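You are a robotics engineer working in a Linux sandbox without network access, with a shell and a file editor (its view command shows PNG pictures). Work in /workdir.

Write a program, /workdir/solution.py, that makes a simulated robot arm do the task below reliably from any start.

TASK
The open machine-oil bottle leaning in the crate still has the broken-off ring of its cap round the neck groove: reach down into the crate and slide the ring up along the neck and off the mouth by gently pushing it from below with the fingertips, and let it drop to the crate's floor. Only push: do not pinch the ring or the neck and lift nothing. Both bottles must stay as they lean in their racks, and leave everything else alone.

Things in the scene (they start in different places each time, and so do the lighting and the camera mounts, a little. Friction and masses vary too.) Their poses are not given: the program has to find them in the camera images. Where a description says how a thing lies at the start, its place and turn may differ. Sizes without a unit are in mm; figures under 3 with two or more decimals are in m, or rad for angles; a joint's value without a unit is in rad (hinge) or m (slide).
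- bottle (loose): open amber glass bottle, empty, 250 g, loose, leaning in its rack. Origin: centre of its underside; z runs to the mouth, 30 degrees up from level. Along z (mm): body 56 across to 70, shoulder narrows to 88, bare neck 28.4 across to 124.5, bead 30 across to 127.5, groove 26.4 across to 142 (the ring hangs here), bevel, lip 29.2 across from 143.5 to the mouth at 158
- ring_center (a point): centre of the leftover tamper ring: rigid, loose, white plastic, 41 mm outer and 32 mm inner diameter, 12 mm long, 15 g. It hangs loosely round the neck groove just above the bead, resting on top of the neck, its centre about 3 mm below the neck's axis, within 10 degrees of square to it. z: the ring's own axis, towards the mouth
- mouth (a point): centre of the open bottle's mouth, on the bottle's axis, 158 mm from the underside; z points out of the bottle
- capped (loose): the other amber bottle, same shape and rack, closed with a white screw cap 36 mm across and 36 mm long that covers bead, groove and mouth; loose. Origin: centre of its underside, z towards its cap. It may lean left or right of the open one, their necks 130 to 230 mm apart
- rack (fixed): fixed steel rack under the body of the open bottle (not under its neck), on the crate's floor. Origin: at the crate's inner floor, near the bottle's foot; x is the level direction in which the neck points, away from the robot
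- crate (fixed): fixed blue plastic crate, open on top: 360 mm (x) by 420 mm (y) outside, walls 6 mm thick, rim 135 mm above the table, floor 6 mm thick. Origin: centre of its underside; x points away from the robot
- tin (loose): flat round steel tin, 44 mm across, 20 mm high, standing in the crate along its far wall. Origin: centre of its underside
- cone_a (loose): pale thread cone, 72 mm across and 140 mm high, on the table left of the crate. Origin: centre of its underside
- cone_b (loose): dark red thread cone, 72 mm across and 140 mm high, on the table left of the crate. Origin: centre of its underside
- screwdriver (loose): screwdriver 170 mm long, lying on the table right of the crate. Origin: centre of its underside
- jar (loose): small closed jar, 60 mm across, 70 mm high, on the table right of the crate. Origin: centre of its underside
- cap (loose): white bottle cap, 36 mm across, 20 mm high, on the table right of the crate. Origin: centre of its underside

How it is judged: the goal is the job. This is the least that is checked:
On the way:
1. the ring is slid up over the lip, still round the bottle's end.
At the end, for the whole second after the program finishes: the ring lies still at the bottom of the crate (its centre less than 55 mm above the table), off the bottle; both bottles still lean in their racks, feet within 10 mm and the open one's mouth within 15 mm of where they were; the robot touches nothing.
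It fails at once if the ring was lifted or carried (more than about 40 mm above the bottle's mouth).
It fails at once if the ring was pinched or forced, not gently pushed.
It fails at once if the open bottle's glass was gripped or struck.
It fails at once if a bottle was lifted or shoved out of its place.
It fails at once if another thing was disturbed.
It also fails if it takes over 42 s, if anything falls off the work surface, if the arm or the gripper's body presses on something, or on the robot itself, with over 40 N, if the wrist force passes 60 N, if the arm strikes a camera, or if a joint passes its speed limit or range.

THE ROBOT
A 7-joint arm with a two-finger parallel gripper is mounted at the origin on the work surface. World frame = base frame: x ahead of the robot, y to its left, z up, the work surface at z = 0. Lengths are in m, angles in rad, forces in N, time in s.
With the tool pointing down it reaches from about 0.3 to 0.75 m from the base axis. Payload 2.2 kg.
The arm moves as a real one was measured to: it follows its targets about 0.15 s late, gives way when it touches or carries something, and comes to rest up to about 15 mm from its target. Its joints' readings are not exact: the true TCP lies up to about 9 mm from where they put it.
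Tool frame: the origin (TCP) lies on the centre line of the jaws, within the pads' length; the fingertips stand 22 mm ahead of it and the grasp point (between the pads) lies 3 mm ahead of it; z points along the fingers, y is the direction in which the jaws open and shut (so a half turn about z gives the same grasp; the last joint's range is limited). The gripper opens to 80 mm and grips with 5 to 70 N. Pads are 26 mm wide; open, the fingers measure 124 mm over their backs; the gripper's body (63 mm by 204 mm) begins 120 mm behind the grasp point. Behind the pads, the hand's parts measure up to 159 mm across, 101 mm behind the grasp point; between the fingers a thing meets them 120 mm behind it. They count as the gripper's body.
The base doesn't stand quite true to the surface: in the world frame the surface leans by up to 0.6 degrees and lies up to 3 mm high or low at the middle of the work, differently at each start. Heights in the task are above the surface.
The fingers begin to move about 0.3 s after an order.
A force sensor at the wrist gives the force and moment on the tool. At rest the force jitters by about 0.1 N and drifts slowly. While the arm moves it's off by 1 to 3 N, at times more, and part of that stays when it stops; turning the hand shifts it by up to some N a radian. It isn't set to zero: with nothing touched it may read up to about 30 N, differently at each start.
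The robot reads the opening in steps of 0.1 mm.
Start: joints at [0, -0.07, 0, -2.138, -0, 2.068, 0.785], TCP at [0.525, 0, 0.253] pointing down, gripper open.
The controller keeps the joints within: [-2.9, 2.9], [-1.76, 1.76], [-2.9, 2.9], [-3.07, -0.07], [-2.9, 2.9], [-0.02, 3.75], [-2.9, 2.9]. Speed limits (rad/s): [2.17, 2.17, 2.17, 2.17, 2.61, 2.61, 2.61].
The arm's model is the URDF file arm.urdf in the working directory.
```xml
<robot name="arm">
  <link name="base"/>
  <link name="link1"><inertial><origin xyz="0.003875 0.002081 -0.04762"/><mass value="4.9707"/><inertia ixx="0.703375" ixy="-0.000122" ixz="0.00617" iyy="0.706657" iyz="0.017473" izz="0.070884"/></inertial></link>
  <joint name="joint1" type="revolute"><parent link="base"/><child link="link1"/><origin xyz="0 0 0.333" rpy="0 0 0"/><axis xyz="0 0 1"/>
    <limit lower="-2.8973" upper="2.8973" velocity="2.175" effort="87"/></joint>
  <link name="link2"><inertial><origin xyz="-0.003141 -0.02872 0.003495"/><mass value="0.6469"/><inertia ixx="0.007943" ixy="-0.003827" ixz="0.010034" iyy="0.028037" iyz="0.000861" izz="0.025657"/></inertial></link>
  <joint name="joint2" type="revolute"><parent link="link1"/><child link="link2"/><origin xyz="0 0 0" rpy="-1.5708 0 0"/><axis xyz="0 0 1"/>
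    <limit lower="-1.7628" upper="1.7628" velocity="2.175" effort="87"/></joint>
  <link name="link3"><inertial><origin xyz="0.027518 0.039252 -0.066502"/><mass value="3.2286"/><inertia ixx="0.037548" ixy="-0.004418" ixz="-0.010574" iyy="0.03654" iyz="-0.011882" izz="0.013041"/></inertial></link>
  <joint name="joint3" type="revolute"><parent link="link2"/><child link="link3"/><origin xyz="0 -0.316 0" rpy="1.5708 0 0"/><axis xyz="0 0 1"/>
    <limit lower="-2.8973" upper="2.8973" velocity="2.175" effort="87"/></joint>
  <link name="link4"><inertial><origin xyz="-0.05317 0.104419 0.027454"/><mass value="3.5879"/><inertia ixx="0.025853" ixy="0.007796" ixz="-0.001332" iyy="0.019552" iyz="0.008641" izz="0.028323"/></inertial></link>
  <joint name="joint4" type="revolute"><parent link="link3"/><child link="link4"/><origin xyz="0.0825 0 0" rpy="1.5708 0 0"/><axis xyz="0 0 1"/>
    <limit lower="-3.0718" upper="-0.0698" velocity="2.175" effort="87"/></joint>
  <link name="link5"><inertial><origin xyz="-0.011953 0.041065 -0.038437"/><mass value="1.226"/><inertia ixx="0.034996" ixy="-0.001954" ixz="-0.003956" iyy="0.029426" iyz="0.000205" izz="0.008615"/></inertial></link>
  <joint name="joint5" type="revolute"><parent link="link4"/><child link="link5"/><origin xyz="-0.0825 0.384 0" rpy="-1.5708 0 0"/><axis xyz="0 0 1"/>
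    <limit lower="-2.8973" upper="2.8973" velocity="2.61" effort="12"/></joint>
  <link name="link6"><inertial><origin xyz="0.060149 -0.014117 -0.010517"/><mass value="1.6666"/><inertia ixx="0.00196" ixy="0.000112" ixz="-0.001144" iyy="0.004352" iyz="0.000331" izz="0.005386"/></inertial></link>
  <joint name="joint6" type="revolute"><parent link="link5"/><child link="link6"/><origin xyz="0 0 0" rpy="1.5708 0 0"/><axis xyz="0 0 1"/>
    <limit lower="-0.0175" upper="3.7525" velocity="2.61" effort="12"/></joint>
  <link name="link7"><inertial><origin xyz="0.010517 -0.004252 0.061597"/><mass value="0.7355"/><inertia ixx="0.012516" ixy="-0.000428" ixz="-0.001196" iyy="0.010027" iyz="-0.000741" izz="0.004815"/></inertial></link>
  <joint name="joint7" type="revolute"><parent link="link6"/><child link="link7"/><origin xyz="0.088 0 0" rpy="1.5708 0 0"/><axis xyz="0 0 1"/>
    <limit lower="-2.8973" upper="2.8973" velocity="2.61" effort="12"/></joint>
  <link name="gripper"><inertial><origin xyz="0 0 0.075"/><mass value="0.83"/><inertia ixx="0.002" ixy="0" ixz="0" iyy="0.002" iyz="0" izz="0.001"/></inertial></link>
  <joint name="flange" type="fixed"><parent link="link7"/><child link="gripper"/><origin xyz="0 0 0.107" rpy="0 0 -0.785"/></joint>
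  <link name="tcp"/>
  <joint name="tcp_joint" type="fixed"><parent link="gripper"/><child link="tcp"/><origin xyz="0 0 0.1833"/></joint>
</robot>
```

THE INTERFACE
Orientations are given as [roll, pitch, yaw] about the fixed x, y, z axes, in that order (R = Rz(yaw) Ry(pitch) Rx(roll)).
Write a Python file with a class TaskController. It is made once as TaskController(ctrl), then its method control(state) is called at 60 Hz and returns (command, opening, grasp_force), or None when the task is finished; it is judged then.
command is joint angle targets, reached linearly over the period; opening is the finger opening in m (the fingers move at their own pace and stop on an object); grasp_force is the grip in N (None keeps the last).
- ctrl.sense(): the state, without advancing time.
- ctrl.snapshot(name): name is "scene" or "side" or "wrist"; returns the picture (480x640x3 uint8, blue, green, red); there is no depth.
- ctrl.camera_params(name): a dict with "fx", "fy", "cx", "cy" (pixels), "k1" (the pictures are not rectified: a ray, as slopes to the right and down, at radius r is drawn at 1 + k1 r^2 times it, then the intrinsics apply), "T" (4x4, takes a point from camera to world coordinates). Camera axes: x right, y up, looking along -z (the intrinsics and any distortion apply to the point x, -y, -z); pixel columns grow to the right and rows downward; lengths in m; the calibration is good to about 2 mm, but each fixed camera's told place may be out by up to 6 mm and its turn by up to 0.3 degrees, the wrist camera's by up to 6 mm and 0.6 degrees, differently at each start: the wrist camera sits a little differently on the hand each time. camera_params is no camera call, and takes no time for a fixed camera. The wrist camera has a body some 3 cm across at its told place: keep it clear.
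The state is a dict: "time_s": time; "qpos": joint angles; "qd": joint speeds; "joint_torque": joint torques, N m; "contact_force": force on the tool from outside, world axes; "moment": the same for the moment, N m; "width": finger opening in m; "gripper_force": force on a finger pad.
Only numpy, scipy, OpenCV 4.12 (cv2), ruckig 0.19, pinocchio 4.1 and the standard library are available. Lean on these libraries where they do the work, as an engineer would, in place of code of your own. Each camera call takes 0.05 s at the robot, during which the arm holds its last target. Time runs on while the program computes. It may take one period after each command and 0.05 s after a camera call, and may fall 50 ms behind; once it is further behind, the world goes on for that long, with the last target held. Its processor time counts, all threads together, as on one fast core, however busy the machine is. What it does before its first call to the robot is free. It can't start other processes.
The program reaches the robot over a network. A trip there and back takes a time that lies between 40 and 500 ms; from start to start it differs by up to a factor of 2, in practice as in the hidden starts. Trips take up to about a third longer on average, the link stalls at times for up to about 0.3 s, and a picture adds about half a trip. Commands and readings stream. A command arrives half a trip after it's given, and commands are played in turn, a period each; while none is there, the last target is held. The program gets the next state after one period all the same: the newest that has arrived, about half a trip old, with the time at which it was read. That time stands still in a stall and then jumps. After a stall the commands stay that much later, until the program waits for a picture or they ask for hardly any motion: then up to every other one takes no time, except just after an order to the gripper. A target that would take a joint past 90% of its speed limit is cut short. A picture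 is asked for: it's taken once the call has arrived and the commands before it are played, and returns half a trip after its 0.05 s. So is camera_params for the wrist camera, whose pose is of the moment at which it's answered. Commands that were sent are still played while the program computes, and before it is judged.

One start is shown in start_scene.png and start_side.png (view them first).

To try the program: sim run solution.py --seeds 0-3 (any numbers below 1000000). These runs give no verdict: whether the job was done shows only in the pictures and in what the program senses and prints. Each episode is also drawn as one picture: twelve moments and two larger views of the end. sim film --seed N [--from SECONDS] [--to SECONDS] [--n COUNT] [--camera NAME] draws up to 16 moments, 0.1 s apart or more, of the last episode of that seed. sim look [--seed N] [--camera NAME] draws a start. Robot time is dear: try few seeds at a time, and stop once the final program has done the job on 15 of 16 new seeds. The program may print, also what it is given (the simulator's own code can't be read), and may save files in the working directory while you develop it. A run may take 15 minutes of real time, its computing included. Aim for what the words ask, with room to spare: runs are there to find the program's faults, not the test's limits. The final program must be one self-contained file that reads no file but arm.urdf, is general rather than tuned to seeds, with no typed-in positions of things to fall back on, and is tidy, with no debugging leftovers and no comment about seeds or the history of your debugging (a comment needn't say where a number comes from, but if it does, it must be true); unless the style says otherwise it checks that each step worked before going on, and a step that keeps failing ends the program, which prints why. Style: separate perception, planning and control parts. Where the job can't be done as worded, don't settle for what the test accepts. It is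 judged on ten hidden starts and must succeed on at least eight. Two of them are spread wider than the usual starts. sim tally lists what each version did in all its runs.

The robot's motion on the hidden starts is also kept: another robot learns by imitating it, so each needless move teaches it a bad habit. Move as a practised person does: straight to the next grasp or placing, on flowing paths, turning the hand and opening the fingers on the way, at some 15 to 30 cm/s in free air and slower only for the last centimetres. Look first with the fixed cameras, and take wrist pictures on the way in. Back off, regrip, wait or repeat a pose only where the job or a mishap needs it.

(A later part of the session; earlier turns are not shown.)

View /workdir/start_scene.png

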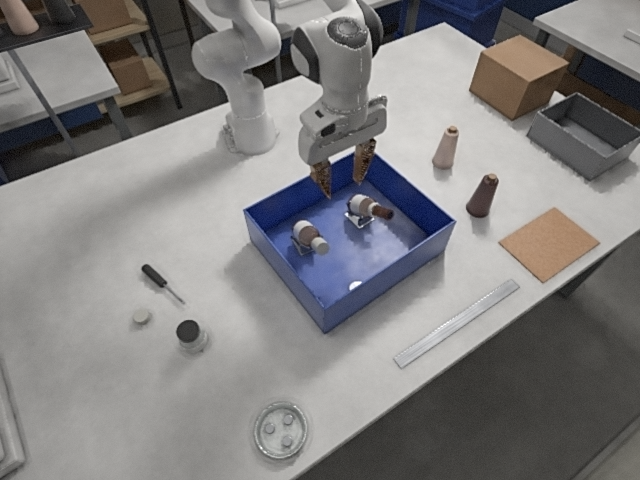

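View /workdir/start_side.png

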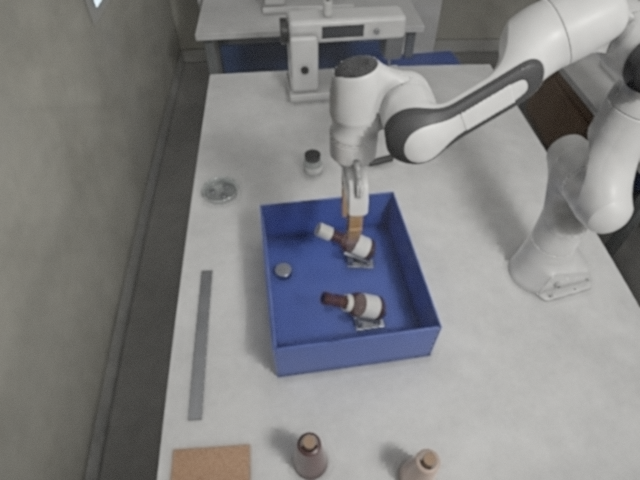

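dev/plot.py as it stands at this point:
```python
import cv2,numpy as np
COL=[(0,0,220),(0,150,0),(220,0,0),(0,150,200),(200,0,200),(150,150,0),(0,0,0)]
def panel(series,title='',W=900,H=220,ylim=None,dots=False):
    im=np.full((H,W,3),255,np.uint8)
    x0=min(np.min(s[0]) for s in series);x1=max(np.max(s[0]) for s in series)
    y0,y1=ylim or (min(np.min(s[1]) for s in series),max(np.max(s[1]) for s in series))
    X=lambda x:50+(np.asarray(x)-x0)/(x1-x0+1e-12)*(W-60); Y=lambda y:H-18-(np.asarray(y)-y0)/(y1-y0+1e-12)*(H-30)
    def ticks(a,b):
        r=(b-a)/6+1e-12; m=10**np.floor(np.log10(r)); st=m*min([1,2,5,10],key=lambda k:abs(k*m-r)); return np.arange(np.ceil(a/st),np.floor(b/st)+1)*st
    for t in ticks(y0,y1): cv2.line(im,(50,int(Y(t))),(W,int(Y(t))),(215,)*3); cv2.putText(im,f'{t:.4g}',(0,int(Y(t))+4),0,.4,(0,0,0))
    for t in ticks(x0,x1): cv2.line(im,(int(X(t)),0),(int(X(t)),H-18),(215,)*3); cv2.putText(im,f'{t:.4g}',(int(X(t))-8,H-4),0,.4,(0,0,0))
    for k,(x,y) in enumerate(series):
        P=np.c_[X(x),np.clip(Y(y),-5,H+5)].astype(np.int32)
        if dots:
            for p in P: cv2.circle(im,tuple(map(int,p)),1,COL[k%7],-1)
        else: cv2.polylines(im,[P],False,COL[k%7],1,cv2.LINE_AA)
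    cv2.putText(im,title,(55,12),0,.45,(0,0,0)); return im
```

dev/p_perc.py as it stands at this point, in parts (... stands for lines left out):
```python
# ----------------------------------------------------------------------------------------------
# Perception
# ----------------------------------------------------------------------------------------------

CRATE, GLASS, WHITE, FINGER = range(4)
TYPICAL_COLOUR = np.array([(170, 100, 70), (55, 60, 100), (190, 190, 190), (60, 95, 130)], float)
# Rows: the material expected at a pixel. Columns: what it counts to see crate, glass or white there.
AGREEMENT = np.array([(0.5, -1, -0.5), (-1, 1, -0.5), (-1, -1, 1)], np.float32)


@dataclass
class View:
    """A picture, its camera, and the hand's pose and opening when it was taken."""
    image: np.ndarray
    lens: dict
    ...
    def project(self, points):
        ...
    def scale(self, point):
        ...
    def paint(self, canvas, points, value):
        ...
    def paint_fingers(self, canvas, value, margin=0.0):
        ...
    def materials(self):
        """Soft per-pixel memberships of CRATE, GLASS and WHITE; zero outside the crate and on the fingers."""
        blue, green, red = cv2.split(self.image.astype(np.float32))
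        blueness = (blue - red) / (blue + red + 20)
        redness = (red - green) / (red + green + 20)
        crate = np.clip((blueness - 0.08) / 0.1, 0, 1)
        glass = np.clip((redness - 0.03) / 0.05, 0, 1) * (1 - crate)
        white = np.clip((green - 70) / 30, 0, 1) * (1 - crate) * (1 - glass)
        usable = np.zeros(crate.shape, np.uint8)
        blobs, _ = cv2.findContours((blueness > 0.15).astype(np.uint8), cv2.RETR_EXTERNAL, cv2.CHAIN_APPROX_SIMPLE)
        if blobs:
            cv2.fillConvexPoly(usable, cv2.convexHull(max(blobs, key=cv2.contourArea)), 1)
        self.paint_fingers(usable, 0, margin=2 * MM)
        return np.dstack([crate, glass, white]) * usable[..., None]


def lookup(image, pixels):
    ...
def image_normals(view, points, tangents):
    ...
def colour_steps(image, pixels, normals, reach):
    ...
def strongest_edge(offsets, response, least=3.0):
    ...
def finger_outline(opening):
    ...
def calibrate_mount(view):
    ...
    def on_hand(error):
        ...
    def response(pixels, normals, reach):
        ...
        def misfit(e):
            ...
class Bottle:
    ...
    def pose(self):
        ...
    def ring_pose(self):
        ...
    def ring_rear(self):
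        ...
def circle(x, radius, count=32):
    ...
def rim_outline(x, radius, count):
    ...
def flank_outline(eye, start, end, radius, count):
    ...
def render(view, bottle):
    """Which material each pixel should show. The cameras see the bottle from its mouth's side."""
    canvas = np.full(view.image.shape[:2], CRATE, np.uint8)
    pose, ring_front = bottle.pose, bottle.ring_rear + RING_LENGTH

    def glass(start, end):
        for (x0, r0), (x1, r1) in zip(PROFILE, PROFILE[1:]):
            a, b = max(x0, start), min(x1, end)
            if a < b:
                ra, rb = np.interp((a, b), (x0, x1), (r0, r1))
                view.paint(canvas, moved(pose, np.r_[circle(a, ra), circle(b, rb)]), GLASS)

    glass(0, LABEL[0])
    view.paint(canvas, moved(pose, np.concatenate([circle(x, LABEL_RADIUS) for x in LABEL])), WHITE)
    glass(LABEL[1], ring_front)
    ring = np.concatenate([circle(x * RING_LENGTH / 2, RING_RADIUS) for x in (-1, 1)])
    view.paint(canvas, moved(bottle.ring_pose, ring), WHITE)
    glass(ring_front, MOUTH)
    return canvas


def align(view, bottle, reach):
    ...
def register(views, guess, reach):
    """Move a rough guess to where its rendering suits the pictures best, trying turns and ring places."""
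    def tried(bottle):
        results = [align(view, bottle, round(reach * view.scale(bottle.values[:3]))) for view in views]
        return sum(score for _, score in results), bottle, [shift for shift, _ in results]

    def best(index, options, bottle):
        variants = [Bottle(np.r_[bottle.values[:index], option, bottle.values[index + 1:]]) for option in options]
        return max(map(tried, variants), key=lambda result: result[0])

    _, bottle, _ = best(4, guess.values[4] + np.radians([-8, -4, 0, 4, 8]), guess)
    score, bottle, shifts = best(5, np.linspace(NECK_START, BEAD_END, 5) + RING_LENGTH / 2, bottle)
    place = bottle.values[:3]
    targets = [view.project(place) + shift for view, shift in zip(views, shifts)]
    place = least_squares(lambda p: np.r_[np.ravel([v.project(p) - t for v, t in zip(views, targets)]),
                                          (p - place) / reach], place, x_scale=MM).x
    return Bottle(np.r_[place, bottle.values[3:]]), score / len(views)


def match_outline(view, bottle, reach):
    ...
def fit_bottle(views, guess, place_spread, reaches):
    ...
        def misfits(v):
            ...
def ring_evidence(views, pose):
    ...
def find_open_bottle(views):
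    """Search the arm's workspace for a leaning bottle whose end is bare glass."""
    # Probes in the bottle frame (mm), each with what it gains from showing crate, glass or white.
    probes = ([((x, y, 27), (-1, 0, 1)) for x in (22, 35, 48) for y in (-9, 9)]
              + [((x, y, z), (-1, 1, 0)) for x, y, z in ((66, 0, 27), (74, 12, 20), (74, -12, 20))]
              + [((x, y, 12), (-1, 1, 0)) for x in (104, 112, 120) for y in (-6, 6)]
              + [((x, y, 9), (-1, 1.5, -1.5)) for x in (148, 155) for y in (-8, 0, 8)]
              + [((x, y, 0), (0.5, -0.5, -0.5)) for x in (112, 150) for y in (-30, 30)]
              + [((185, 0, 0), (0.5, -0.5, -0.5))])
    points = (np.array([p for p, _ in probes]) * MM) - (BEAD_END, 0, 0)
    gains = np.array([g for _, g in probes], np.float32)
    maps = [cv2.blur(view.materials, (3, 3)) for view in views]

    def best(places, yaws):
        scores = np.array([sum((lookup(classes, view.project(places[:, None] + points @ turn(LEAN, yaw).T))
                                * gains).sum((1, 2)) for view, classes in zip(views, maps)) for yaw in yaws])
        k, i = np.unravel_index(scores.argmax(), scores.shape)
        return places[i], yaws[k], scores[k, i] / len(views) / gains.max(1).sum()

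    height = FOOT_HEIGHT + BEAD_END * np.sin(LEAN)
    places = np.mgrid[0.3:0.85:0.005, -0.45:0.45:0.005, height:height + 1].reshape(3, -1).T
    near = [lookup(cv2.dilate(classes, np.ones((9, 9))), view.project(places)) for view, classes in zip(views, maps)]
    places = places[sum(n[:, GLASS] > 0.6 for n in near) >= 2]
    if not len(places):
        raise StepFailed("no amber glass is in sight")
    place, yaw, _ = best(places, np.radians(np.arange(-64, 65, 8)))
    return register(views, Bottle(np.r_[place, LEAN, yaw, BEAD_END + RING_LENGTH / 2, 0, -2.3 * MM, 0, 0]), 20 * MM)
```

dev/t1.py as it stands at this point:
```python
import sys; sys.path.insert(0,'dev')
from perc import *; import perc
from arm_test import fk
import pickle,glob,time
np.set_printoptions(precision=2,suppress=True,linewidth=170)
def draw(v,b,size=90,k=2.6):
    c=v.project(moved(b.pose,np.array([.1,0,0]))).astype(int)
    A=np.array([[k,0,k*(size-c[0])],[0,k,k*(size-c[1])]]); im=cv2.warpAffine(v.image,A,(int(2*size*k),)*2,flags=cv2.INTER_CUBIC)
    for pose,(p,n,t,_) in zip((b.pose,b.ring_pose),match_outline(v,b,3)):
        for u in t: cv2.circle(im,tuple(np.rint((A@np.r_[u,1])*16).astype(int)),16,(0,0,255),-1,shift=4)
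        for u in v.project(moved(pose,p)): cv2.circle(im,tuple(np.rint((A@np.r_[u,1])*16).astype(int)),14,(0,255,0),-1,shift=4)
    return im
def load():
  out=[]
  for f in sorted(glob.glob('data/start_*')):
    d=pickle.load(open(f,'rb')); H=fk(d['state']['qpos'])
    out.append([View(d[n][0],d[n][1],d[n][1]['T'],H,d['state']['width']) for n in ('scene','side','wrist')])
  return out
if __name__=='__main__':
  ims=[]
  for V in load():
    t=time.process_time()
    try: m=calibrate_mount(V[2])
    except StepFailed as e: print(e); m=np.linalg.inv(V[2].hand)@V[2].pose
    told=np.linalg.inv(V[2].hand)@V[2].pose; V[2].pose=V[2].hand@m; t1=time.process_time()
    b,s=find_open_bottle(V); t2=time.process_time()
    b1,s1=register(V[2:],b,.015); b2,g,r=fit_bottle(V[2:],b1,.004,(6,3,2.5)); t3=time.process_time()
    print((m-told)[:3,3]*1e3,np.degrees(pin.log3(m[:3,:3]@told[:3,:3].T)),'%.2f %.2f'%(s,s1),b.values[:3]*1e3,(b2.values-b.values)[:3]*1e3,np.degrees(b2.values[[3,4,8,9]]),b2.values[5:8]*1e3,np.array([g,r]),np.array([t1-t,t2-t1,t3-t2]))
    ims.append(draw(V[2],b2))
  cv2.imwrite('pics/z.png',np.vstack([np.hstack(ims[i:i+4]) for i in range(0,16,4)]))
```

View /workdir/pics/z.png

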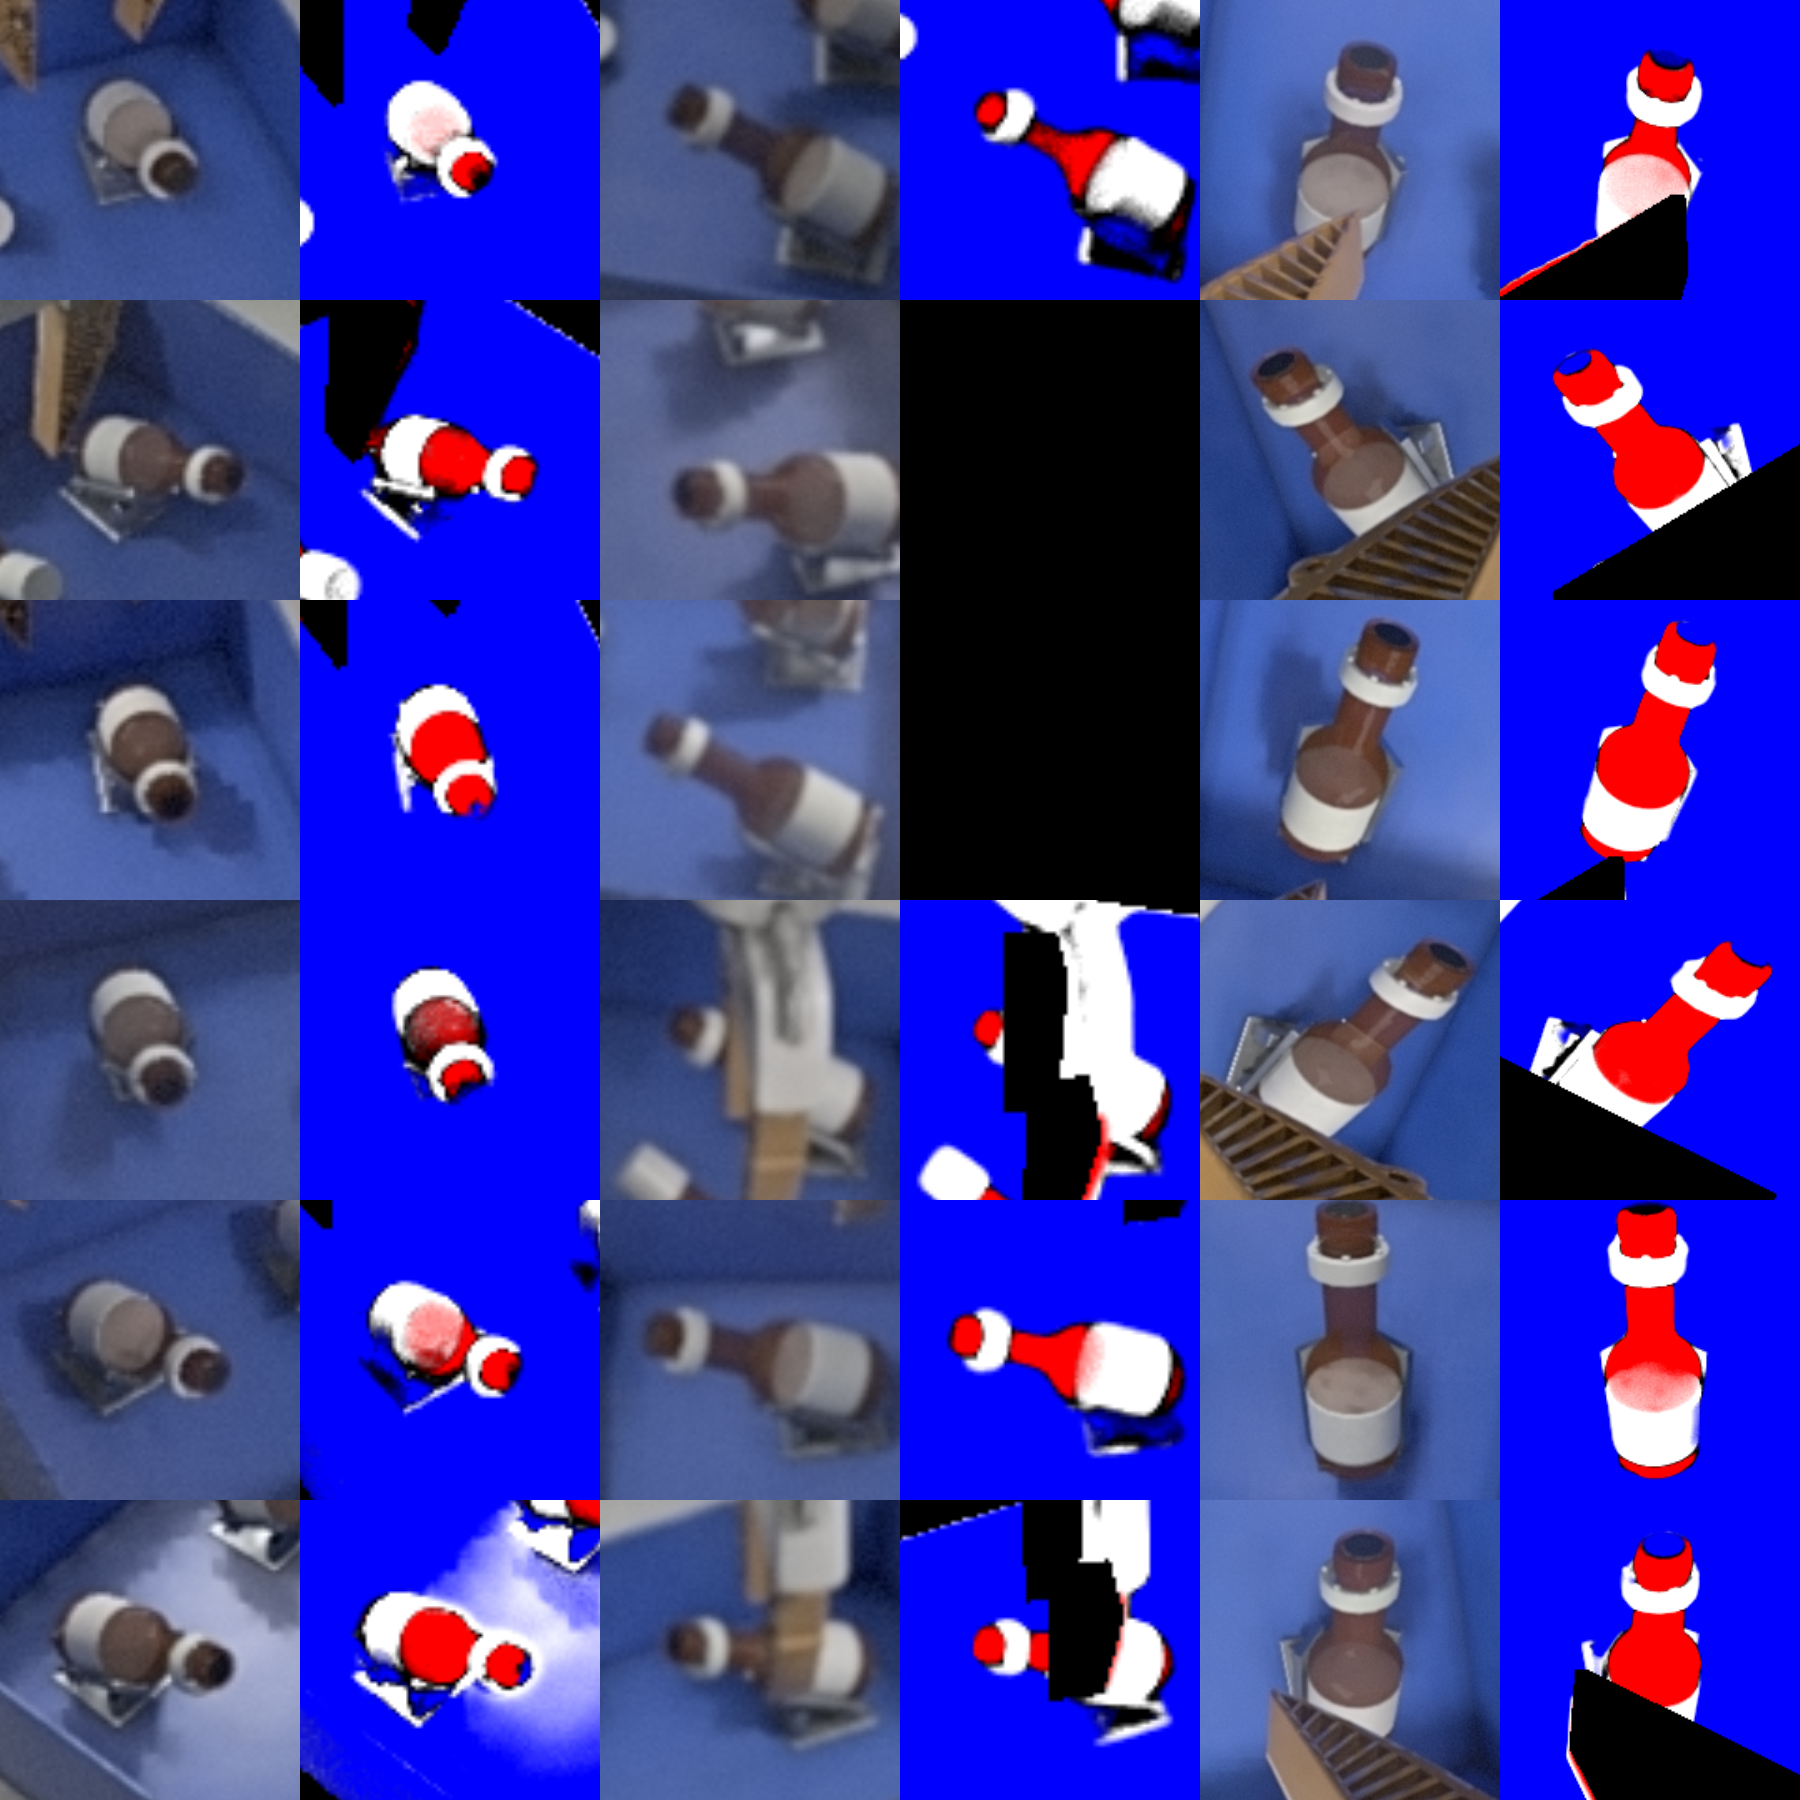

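```bash
cd /workdir; python3 - <<'E'
s=open('dev/p_perc.py').read()
s=s.replace('''CRATE, GLASS, WHITE, FINGER = range(4)
TYPICAL_COLOUR = np.array([(170, 100, 70), (55, 60, 100), (190, 190, 190), (60, 95, 130)], float)
''','''CRATE, GLASS, WHITE, TINTED, FINGER = range(5)     # TINTED: the label's inside, seen through the glass
TYPICAL_COLOUR = np.array([(170, 100, 70), (55, 60, 100), (190, 190, 190), (105, 110, 135)], float)
''')
s=s.replace("(-1, -1, 1)], np.float32)\n","(-1, -1, 1), (-1, 0.3, 0.3)], np.float32)\nREACH_X, REACH_Y = (0.25, 0.85), (-0.45, 0.45)     # the part of the table that is searched\n")
s=s.replace('''        usable = np.zeros(crate.shape, np.uint8)
        blobs, _ = cv2.findContours((blueness > 0.15).astype(np.uint8), cv2.RETR_EXTERNAL, cv2.CHAIN_APPROX_SIMPLE)
''','''        table, usable = np.zeros((2, *crate.shape), np.uint8)
        self.paint(table, np.array([(x, y, 0) for x in REACH_X for y in REACH_Y]), 1)
        blobs, _ = cv2.findContours(table * (blueness > 0.15), cv2.RETR_EXTERNAL, cv2.CHAIN_APPROX_SIMPLE)
''')
s=s.replace('''    glass(LABEL[1], ring_front)
''','''    glass(LABEL[1], NECK_START)
    view.paint(canvas, moved(pose, circle(LABEL[1], LABEL_RADIUS)), TINTED)
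    glass(NECK_START, ring_front)
''')
s=s.replace("np.mgrid[0.3:0.85:0.005, -0.45:0.45:0.005, height:height + 1]","np.mgrid[slice(*REACH_X, 6 * MM), slice(*REACH_Y, 6 * MM), height:height + 1]")
s=s.replace('''    place = least_squares(lambda p: np.r_[np.ravel([v.project(p) - t for v, t in zip(views, targets)]),
                                          (p - place) / reach], place, x_scale=MM).x
''','''    spread = (reach, reach, 4 * MM)

    def misfit(p):
        off = [(view.project(p) - target) / view.scale(place) for view, target in zip(views, targets)]
        return np.r_[np.ravel(off) / (2 * MM), (p - place) / spread]

    place = least_squares(misfit, place, x_scale=MM, loss="soft_l1").x
''').replace("    return Bottle(np.r_[place, bottle.values[3:]]), score / len(views)","    return Bottle(np.r_[place, bottle.values[3:]]), score / len(views)")
s=s.replace('''    place = least_squares(misfit, place, x_scale=MM, loss="soft_l1").x
    return Bottle(np.r_[place, bottle''','''    found = least_squares(misfit, place, x_scale=MM, loss="soft_l1").x
    return Bottle(np.r_[found, bottle''')
open('dev/p_perc.py','w').write(s)
E
cat > dev/p_ctrl.py <<'E'
# ----------------------------------------------------------------------------------------------
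# Control
# ----------------------------------------------------------------------------------------------

class Arm:
    """Kinematics, and a servo that turns wanted hand poses into joint targets.

    The arm acts as a damped spring towards its targets, with dry friction in the joints. The servo
    offsets the targets by the spring travel that friction, damping, inertia and the hand's
    unbalanced weight take up, and integrates the error that is left. The figures were fitted to
    recorded free moves.
    """
    JOINT_STIFFNESS = np.diag([40.0, 30, 50, 25, 35, 25, 10])
    FLANGE_STIFFNESS = np.diag([750.0] * 3 + [15.0] * 3)
    JOINT_DAMPING = np.diag([5.6, 6.4, 6.4, 6.0, 3.5, 2.15, 1.2])
    FLANGE_DAMPING = np.diag([37.0] * 3 + [2.0] * 3)
    ROTOR_INERTIA = np.array([0.22, 0.35, 0.13, 0.12, 0.1, 0.04, 0.05])
    FRICTION = np.array([0.95, 1.49, 0.81, 0.68, 0.92, 0.855, 0.37])
    TORQUE_BIAS = np.array([0, -1.22, 0, 0.78, 0, 0.21, 0])
    HAND_MASS_MOMENT = np.array([0.008, -0.014, 0.038])
    DRIVE_DELAY = 0.085
    INTEGRAL_RATE = 2.0
    MAX_STEP = 0.025

    def __init__(self, joints):
        self.model = pin.buildModelFromUrdf("arm.urdf")
        self.data = self.model.createData()
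        self.tcp, self.flange = self.model.getFrameId("tcp"), self.model.getFrameId("gripper")
        self.limits = self.model.lowerPositionLimit + 0.05, self.model.upperPositionLimit - 0.05
        self.trip = 0.1
        self.wanted = np.array(joints)
        self.target = np.array(joints)
        self.history = deque([self.wanted] * 64, maxlen=64)
        self.trim = np.zeros(7)
        self.sliding = np.zeros(7)
        self.read_at = -1.0

    def hand(self, joints):
        pin.framesForwardKinematics(self.model, self.data, joints)
        return self.data.oMf[self.tcp].homogeneous.copy()

    def jacobian(self, joints, frame):
        return pin.computeFrameJacobian(self.model, self.data, joints, frame, pin.LOCAL_WORLD_ALIGNED)

    def solve(self, pose, joints):
        """The nearby joint angles that put the hand at a pose."""
        for _ in range(3):
            now = self.hand(joints)
            error = np.r_[pose[:3, 3] - now[:3, 3], pin.log3(pose[:3, :3] @ now[:3, :3].T)]
            jacobian = self.jacobian(joints, self.tcp)
            joints = joints + jacobian.T @ np.linalg.solve(jacobian @ jacobian.T + 1e-5 * np.eye(6), error)
        if (joints < self.limits[0]).any() or (joints > self.limits[1]).any() or np.abs(error).max() > 2 * MM:
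            raise StepFailed("the path leaves the arm's reach")
        return joints

    def tracking_error(self, state):
        """Joint error against the wanted angles in force when the reading was taken.

        A stall in the link delays the commands further, so the closest of those candidates counts.
        """
        age = min(round((self.trip + self.DRIVE_DELAY) / PERIOD), 45)
        errors = np.array(self.history)[-age - 16:-age + 2] - state["qpos"]
        return errors[np.linalg.norm(errors, axis=1).argmin()]

    def follow(self, pose, state):
        """The joint targets for this period."""
        joints = self.solve(pose, self.wanted)
        speed = (joints - self.wanted) / PERIOD
        acceleration = (joints - 2 * self.wanted + self.history[-2]) / PERIOD ** 2
        self.wanted = joints
        self.history.append(joints)

        correction = np.zeros(7)
        if state["time_s"] > self.read_at:
            self.read_at = state["time_s"]
            error = self.tracking_error(state)
            error = np.clip(error - np.clip(error, -2e-4, 2e-4), -0.01, 0.01)
            rate = min(self.INTEGRAL_RATE, 0.35 / (self.trip + self.DRIVE_DELAY))
            correction = rate * PERIOD * error
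            self.trim = np.clip(self.trim + correction, -0.02, 0.02)
        self.sliding = np.clip(self.sliding + np.clip((speed * PERIOD + correction) / 1e-4, -0.4, 0.4), -1, 1)

        jacobian = self.jacobian(joints, self.flange)
        stiffness = self.JOINT_STIFFNESS + jacobian.T @ self.FLANGE_STIFFNESS @ jacobian
        damping = self.JOINT_DAMPING + jacobian.T @ self.FLANGE_DAMPING @ jacobian
        weight = jacobian[3:].T @ np.cross(pose[:3, :3] @ self.HAND_MASS_MOMENT, (0, 0, 9.81))
        inertia = (pin.rnea(self.model, self.data, joints, speed, acceleration) + self.ROTOR_INERTIA * acceleration
                   - pin.computeGeneralizedGravity(self.model, self.data, joints))
        torque = self.FRICTION * self.sliding + self.TORQUE_BIAS + weight + damping @ speed + inertia
        step = joints + self.trim + np.linalg.solve(stiffness, torque) - self.target
        self.target = np.clip(self.target + step / max(1, np.abs(step).max() / self.MAX_STEP), *self.limits)
        return self.target


E
cat dev/p_head.py dev/p_perc.py > dev/perc.py; OMP_NUM_THREADS=1 python3 dev/t1.py | cut -c40-
cat dev/p_head.py dev/p_ctrl.py > dev/ctl.py
cat > dev/armsim.py <<'E'
import sys; sys.path.insert(0,'dev')
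from ctl import *; from plot import *
Q0=np.array([0,-0.07,0,-2.138,0,2.068,0.785])
class Sim:
    def __init__(s,rng,trip=.07):
        s.a=Arm(Q0); s.q=Q0.copy(); s.v=np.zeros(7); s.U=[Q0]*40; s.S=[]; s.t=0; s.trip=trip
        s.fc=Arm.FRICTION*(1+.04*rng.normal(size=7)); s.b=Arm.TORQUE_BIAS+rng.normal(size=7)*[.1,.1,.1,.06,.04,.05,.02]
    def step(s,u):
        a=s.a; s.U.append(u); n=int(round((s.trip/2+.085)*60)); N=4; h=PERIOD/N
        J=a.jacobian(s.q,a.flange); K=a.JOINT_STIFFNESS+J.T@a.FLANGE_STIFFNESS@J; D=a.JOINT_DAMPING+J.T@a.FLANGE_DAMPING@J
        M=pin.crba(a.model,a.data,s.q).copy(); M=np.triu(M)+np.triu(M,1).T+np.diag(a.ROTOR_INERTIA)
        w=J[3:].T@np.cross(a.hand(s.q)[:3,:3]@a.HAND_MASS_MOMENT,(0,0,9.81)); A=M+h*D
        for i in range(N):
            uu=s.U[-n-1]+(s.U[-n]-s.U[-n-1])*(i+1)/N; r=M@s.v+h*(K@(uu-s.q)-s.b-w); v=s.v.copy()
            for _ in range(15):
                for j in range(7):
                    x=r[j]-A[j]@v+A[j,j]*v[j]; v[j]=np.sign(x)*max(abs(x)-h*s.fc[j],0)/A[j,j]
            s.v=v; s.q=s.q+h*v
        s.t+=PERIOD; s.S.append(dict(time_s=s.t,qpos=s.q.copy(),qd=s.v.copy())); return s.S[max(0,len(s.S)-1-int(round(s.trip/2*60)))]
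if __name__=='__main__':
  P=[]
  for seed,trip in ((0,.06),(1,.1),(2,.06),(3,.1),(4,.3),(5,.08)):
    rng=np.random.default_rng(seed); S=Sim(rng,trip); A=Arm(Q0); A.trip=trip; T=A.hand(Q0); p,R=T[:3,3],T[:3,:3]; R0=R.copy()
    Rr=turn(.52,rng.uniform(-.4,.4))@R0; c=np.array([rng.uniform(.5,.62),rng.uniform(-.22,.22),0.11])
    W=[(c-.05*Rr[:,2],1.5),(None,.4),(c+[0,.004,0],.9),(None,.4),(c+.008*Rr[:,0]+[0,.003,0],.7),(c+.055*Rr[:,0],2.5),(None,.5)]
    st=dict(time_s=0,qpos=Q0); ref=[]; act=[]
    for p1,d in W:
        if p1 is None: p1=p
        n=int(d*60); rv=pin.log3(Rr@R.T)
        for i in range(1,n+1):
            u=i/n; u=u**3*(10-15*u+6*u*u); T=pose_of(pin.exp3(u*rv)@R,p+u*(p1-p)); st=S.step(A.follow(T,st)); ref.append(T[:3,3]); act.append(A.hand(S.q)[:3,3])
        p,R=p1,Rr
    n=int(round((trip/2+.085)*60)); e=(np.array(act)[n:]-np.array(ref)[:-n])@Rr*1e3; t=np.arange(len(e))/60
    P.append(panel([(t,e[:,j]) for j in range(3)],f'{trip}',ylim=(-3,3)))
  cv2.imwrite('pics/z.png',np.vstack([np.hstack(P[i:i+2]) for i in (0,2,4)]))
E
python3 dev/armsim.py
```

View /workdir/pics/z.png

```text
 0.45 0.56 [ 509.31 -226.76  114.32] [13.67 -7.61 -8.85] [32.59 -9.48 -8.13 -3.63] [132.66  -0.62  -2.01] [0.88 0.9 ] [0.04 0.28 0.17]
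0.49 [ 546.16 -110.41  112.99] [ 3.1  -5.62 -1.3 ] [32.17 15.34 -0.53  0.11] [134.24  -0.24  -3.12] [0.8  0.83] [0.03 0.28 0.12]
 0.55 0.69 [ 527.73 -210.09  115.3 ] [ 1.87 -9.29 -6.49] [ 32.5  -21.64  -5.38   0.53] [133.28  -0.15  -2.22] [0.95 0.91] [0.03 0.34 0.15]
 0.55 0.73 [ 603.34 -229.76  114.21] [ 2.81 -4.   -6.07] [32.49 -2.16 -6.63 -0.55] [92.44  0.56 -0.82] [0.94 0.91] [0.03 0.36 0.12]
 0.61 0.68 [580.48 227.28 107.82] [-1.25  4.56 -8.66] [ 30.39 -15.43  -6.39   1.05] [132.24   2.48  -2.94] [0.82 0.74] [0.02 0.33 0.15]
68 0.73 [563.33  14.04 112.23] [ 4.55 -5.12 -6.04] [ 30.8  -20.41   1.16  -0.21] [94.9   0.04 -0.22] [0.94 0.88] [0.03 0.34 0.1 ]
 0.70 0.77 [589.75  64.4  110.97] [ 2.86 -4.59 -5.49] [30.72 -7.02 -5.34 -0.04] [134.29  -0.43  -2.19] [0.9  0.92] [0.02 0.3  0.13]
 0.59 0.76 [623.32  32.11 112.8 ] [ 5.55 -3.93 -2.89] [31.39 -0.39 -5.26 -0.44] [132.68   0.37  -3.19] [0.95 0.78] [0.03 0.3  0.14]
 0.54 0.53 [509.89 194.21 108.12] [ -4.6    6.11 -10.61] [31.91  7.84 -7.58  3.69] [133.72   0.57  -2.44] [0.87 0.91] [0.03 0.29 0.13]
60 0.54 [531.18 131.38 106.15] [ 6.87 -4.38 -9.96] [30.04 21.05 -2.14 -1.13] [132.55   2.05  -3.3 ] [0.84 0.77] [0.03 0.33 0.17]
52 0.75 [550.24 -30.03 111.38] [  2.41 -12.04  -5.68] [31.   -2.8  -1.97 -0.63] [135.31   0.26  -1.57] [0.86 0.88] [0.03 0.35 0.13]
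59 0.68 [597.33  25.66 110.17] [  2.96   0.91 -10.27] [ 30.47 -23.81  -5.02   2.31] [131.58  -1.06  -4.68] [0.92 0.76] [0.04 0.33 0.15]
 0.65 0.78 [607.96   7.06 110.63] [ 3.16 -1.2   2.51] [ 32.09 -17.62  -7.97  -0.84] [133.1   -0.49  -0.52] [0.95 0.82] [0.03 0.36 0.16]
 0.64 0.79 [ 647.43 -117.62  113.93] [ 8.23 -2.48 -2.52] [ 32.35 -18.01  -2.96  -0.31] [133.63   0.12  -2.34] [0.94 0.87] [0.03 0.36 0.18]
 0.55 0.61 [552.86  65.05 111.53] [ 1.53 -5.19 -7.68] [30.99 18.64 -5.68  0.85] [132.81  -0.29  -2.45] [0.96 0.85] [0.03 0.3  0.16]
 0.41 0.44 [550.62  63.92 106.32] [ 5.92 -3.6  -0.93] [ 32.59 -17.15  -1.7    1.82] [133.03  -0.31  -2.82] [0.94 0.88] [0.03 0.3  0.14]
```

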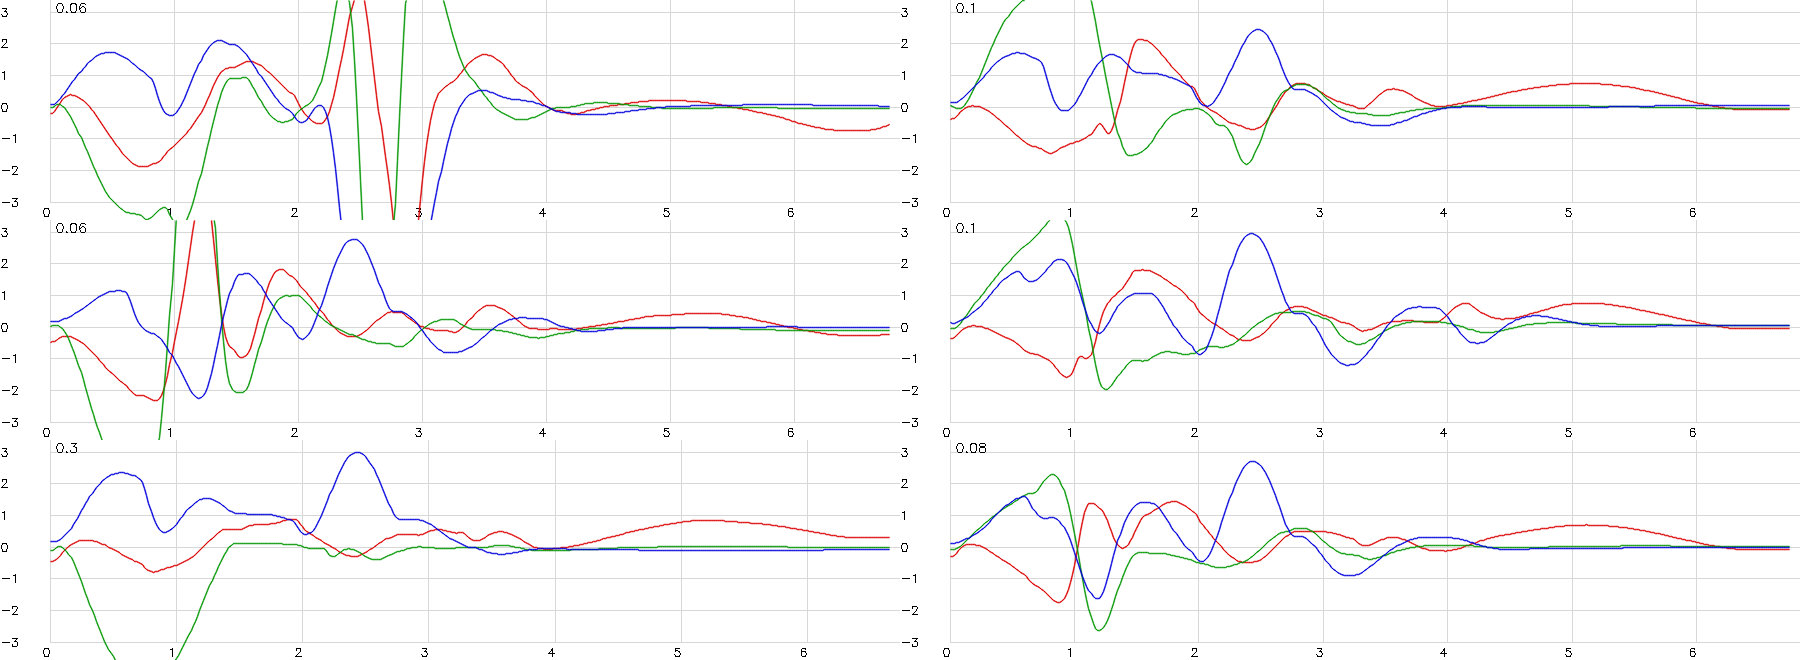

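```bash
cd /workdir; cat > dev/t3.py <<'E'
import sys; sys.path.insert(0,'dev')
from ctl import *
np.set_printoptions(precision=2,suppress=True,linewidth=170)
Q0=np.array([0,-0.07,0,-2.138,0,2.068,0.785]); A=Arm(Q0); T0=A.hand(Q0); R0=T0[:3,:3]
def solve(T,q,w,n=3):
    W=np.array([1,1,1,1,1,1,.5])
    for _ in range(n):
        N=A.hand(q); R=T[:3,:3]; J=A.jacobian(q,A.tcp).copy(); J[3:]=R.T@J[3:]
        e=np.r_[T[:3,3]-N[:3,3],R.T@pin.log3(R@N[:3,:3].T)]
        s=np.array([1e3,1e3,1e3,w,300,300])
        q=q+np.linalg.lstsq(np.r_[J*s[:,None],np.diag(W)],np.r_[e*s,W*(Q0-q)],rcond=None)[0]
    return q,e[3]
for w in (30,4,2):
  print('w',w)
  for x,y,yaw in [(.5,0,.4),(.48,-.22,0),(.48,-.22,.3),(.5,.22,-.3),(.55,.1,.4),(.56,.23,-.3),(.65,-.12,-.4),(.58,0,-.4),(.45,.25,-.5),(.7,.25,-.5)]:
    q=Q0; Rr=turn(.52,yaw)@R0; rv=pin.log3(Rr@R0.T); c=np.array([x,y,.11]); Q=[]
    for u in np.linspace(0,1,60): q,r=solve(pose_of(pin.exp3(u*rv)@R0,T0[:3,3]+u*(c-T0[:3,3])),q,w); Q.append(q)
    q2,r2=solve(pose_of(Rr,c+.05*Rr[:,0]),q,w,30)
    print(x,y,yaw,q,'roll',np.degrees([r,r2]),'push',q2-q,'rate %.2f'%(abs(np.diff(Q,axis=0)).max()*60))
E
python3 dev/t3.py
```

```text
w 30
0.5 0 0.4 [ 0.05 -0.04  0.02 -2.64  1.33  2.97 -0.83] roll [-0.22 -0.07] push [ 0.    0.02  0.01  0.07 -0.27 -0.01  0.29] rate 4.13
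0.48 -0.22 0 [-0.2   0.03 -0.18 -2.57  1.26  2.94 -0.8 ] roll [-0.17 -0.06] push [-0.01  0.02  0.03  0.08 -0.24 -0.02  0.26] rate 3.98
0.48 -0.22 0.3 [-0.27  0.04 -0.22 -2.52  1.09  2.72 -0.99] roll [-0.15 -0.1 ] push [ 0.02  0.01  0.04  0.08 -0.11 -0.    0.17] rate 2.93
0.5 0.22 -0.3 [ 0.28  0.08  0.19 -2.47 -1.09  2.72  2.53] roll [0.14 0.09] push [-0.01  0.01 -0.04  0.08  0.12 -0.01 -0.18] rate 2.82
0.55 0.1 0.4 [ 0.03  0.11  0.27 -2.51  1.16  3.11 -0.47] roll [-0.01  0.14] push [-0.07  0.02  0.03  0.05 -0.51 -0.03  0.46] rate 5.41
0.56 0.23 -0.3 [ 0.35  0.22  0.1  -2.29 -1.02  2.71  2.42] roll [0.11 0.06] push [-0.01  0.02 -0.04  0.09  0.13 -0.01 -0.18] rate 2.45
0.65 -0.12 -0.4 [ 0.18  0.33 -0.37 -2.28 -0.23  3.1   1.27] roll [-0.1  -0.05] push [-0.13  0.03  0.12  0.15  0.03 -0.11 -0.06] rate 1.49
0.58 0 -0.4 [ 0.07  0.14 -0.12 -2.43 -1.11  2.96  2.2 ] roll [0.1 0. ] push [ 0.04  0.03 -0.04  0.08  0.29 -0.02 -0.29] rate 3.44
0.45 0.25 -0.5 [ 0.36  0.06  0.29 -2.47 -0.95  2.53  2.73] roll [0.12 0.1 ] push [-0.05 -0.01 -0.03  0.05  0.05  0.01 -0.14] rate 2.72
0.7 0.25 -0.5 [ 0.51  0.57 -0.09 -1.74 -0.66  2.52  2.24] roll [ 0.   -0.03] push [-0.03  0.03 -0.02  0.11  0.09 -0.04 -0.13] rate 1.74
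w 4
0.5 0 0.4 [-0.02 -0.02 -0.07 -2.84 -0.31  3.37  0.66] roll [10.49 10.86] push [ 0.05  0.    0.06  0.11  0.24 -0.11 -0.14] rate 13.22
0.48 -0.22 0 [-0.25  0.03 -0.22 -2.54  1.17  2.78 -0.78] roll [-6.48 -3.3 ] push [ 0.01  0.02  0.05  0.07 -0.15  0.06  0.21] rate 17.34
0.48 -0.22 0.3 [-0.31  0.07 -0.24 -2.46  1.01  2.58 -0.95] roll [-5.7  -4.31] push [ 0.03  0.    0.04  0.06 -0.06  0.03  0.14] rate 3.07
0.5 0.22 -0.3 [ 0.32  0.11  0.21 -2.41 -1.01  2.58  2.5 ] roll [5.45 4.  ] push [-0.03  0.01 -0.04  0.07  0.07  0.03 -0.15] rate 2.99
0.55 0.1 0.4 [ 0.01  0.1   0.15 -2.65 -0.09  3.28  0.65] roll [5.68 4.74] push [ 0.02  0.02  0.03  0.14  0.16 -0.12 -0.12] rate 2.05
0.56 0.23 -0.3 [ 0.37  0.24  0.11 -2.25 -0.97  2.6   2.4 ] roll [4.33 2.73] push [-0.02  0.01 -0.04  0.07  0.09  0.03 -0.15] rate 2.65
0.65 -0.12 -0.4 [ 0.05  0.32 -0.23 -2.3  -0.06  3.13  1.09] roll [-3.07 -1.79] push [-0.05  0.04  0.03  0.16 -0.05 -0.12  0.03] rate 1.14
0.58 0 -0.4 [ 0.09  0.15 -0.08 -2.4  -1.09  2.83  2.23] roll [5.13 0.41] push [ 0.02  0.03 -0.09  0.06  0.26  0.1  -0.3 ] rate 6.96
0.45 0.25 -0.5 [ 0.4   0.09  0.29 -2.41 -0.88  2.42  2.7 ] roll [4.69 3.94] push [-0.05 -0.02 -0.03  0.04  0.03  0.02 -0.12] rate 2.73
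0.7 0.25 -0.5 [ 0.52  0.57 -0.09 -1.74 -0.66  2.52  2.24] roll [ 0.22 -1.1 ] push [-0.04  0.02 -0.02  0.09  0.09 -0.   -0.14] rate 1.80
w 2
0.5 0 0.4 [-0.02 -0.02 -0.04 -2.84 -0.18  3.38  0.57] roll [11.02 10.87] push [ 0.03  0.    0.04  0.12  0.11 -0.12 -0.05] rate 1.83
0.48 -0.22 0 [-0.26  0.04 -0.21 -2.76 -0.13  3.37  0.52] roll [12.58 12.15] push [ 0.03  0.01  0.04  0.12  0.12 -0.12 -0.06] rate 1.86
0.48 -0.22 0.3 [-0.38  0.13 -0.24 -2.38  0.93  2.4  -0.93] roll [-12.62 -10.29] push [ 0.05 -0.01  0.04  0.05 -0.03  0.05  0.12] rate 3.73
0.5 0.22 -0.3 [ 0.38  0.16  0.21 -2.33 -0.94  2.41  2.48] roll [12.15  9.67] push [-0.04 -0.01 -0.04  0.05  0.04  0.05 -0.12] rate 3.75
0.55 0.1 0.4 [ 0.05  0.1   0.11 -2.65 -0.07  3.28  0.64] roll [5.84 5.26] push [ 0.01  0.02  0.02  0.14  0.07 -0.12 -0.04] rate 1.41
0.56 0.23 -0.3 [ 0.42  0.27  0.12 -2.18 -0.92  2.46  2.39] roll [9.94 6.96] push [-0.04  0.   -0.04  0.06  0.06  0.06 -0.13] rate 3.54
0.65 -0.12 -0.4 [-0.02  0.32 -0.16 -2.3  -0.    3.14  1.01] roll [-4.26 -3.12] push [-0.02  0.04  0.    0.16 -0.04 -0.12  0.03] rate 1.14
0.58 0 -0.4 [ 0.09  0.15 -0.06 -2.6   0.11  3.3   1.05] roll [-11.26 -10.32] push [-0.02  0.02 -0.03  0.13 -0.12 -0.12  0.08] rate 1.66
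0.45 0.25 -0.5 [ 0.45  0.15  0.28 -2.32 -0.82  2.28  2.66] roll [10.37  8.99] push [-0.06 -0.03 -0.03  0.03  0.01  0.03 -0.11] rate 2.85
0.7 0.25 -0.5 [ 0.52  0.57 -0.09 -1.73 -0.66  2.51  2.24] roll [ 0.53 -2.64] push [-0.05  0.01 -0.02  0.06  0.09  0.05 -0.14] rate 2.04
```

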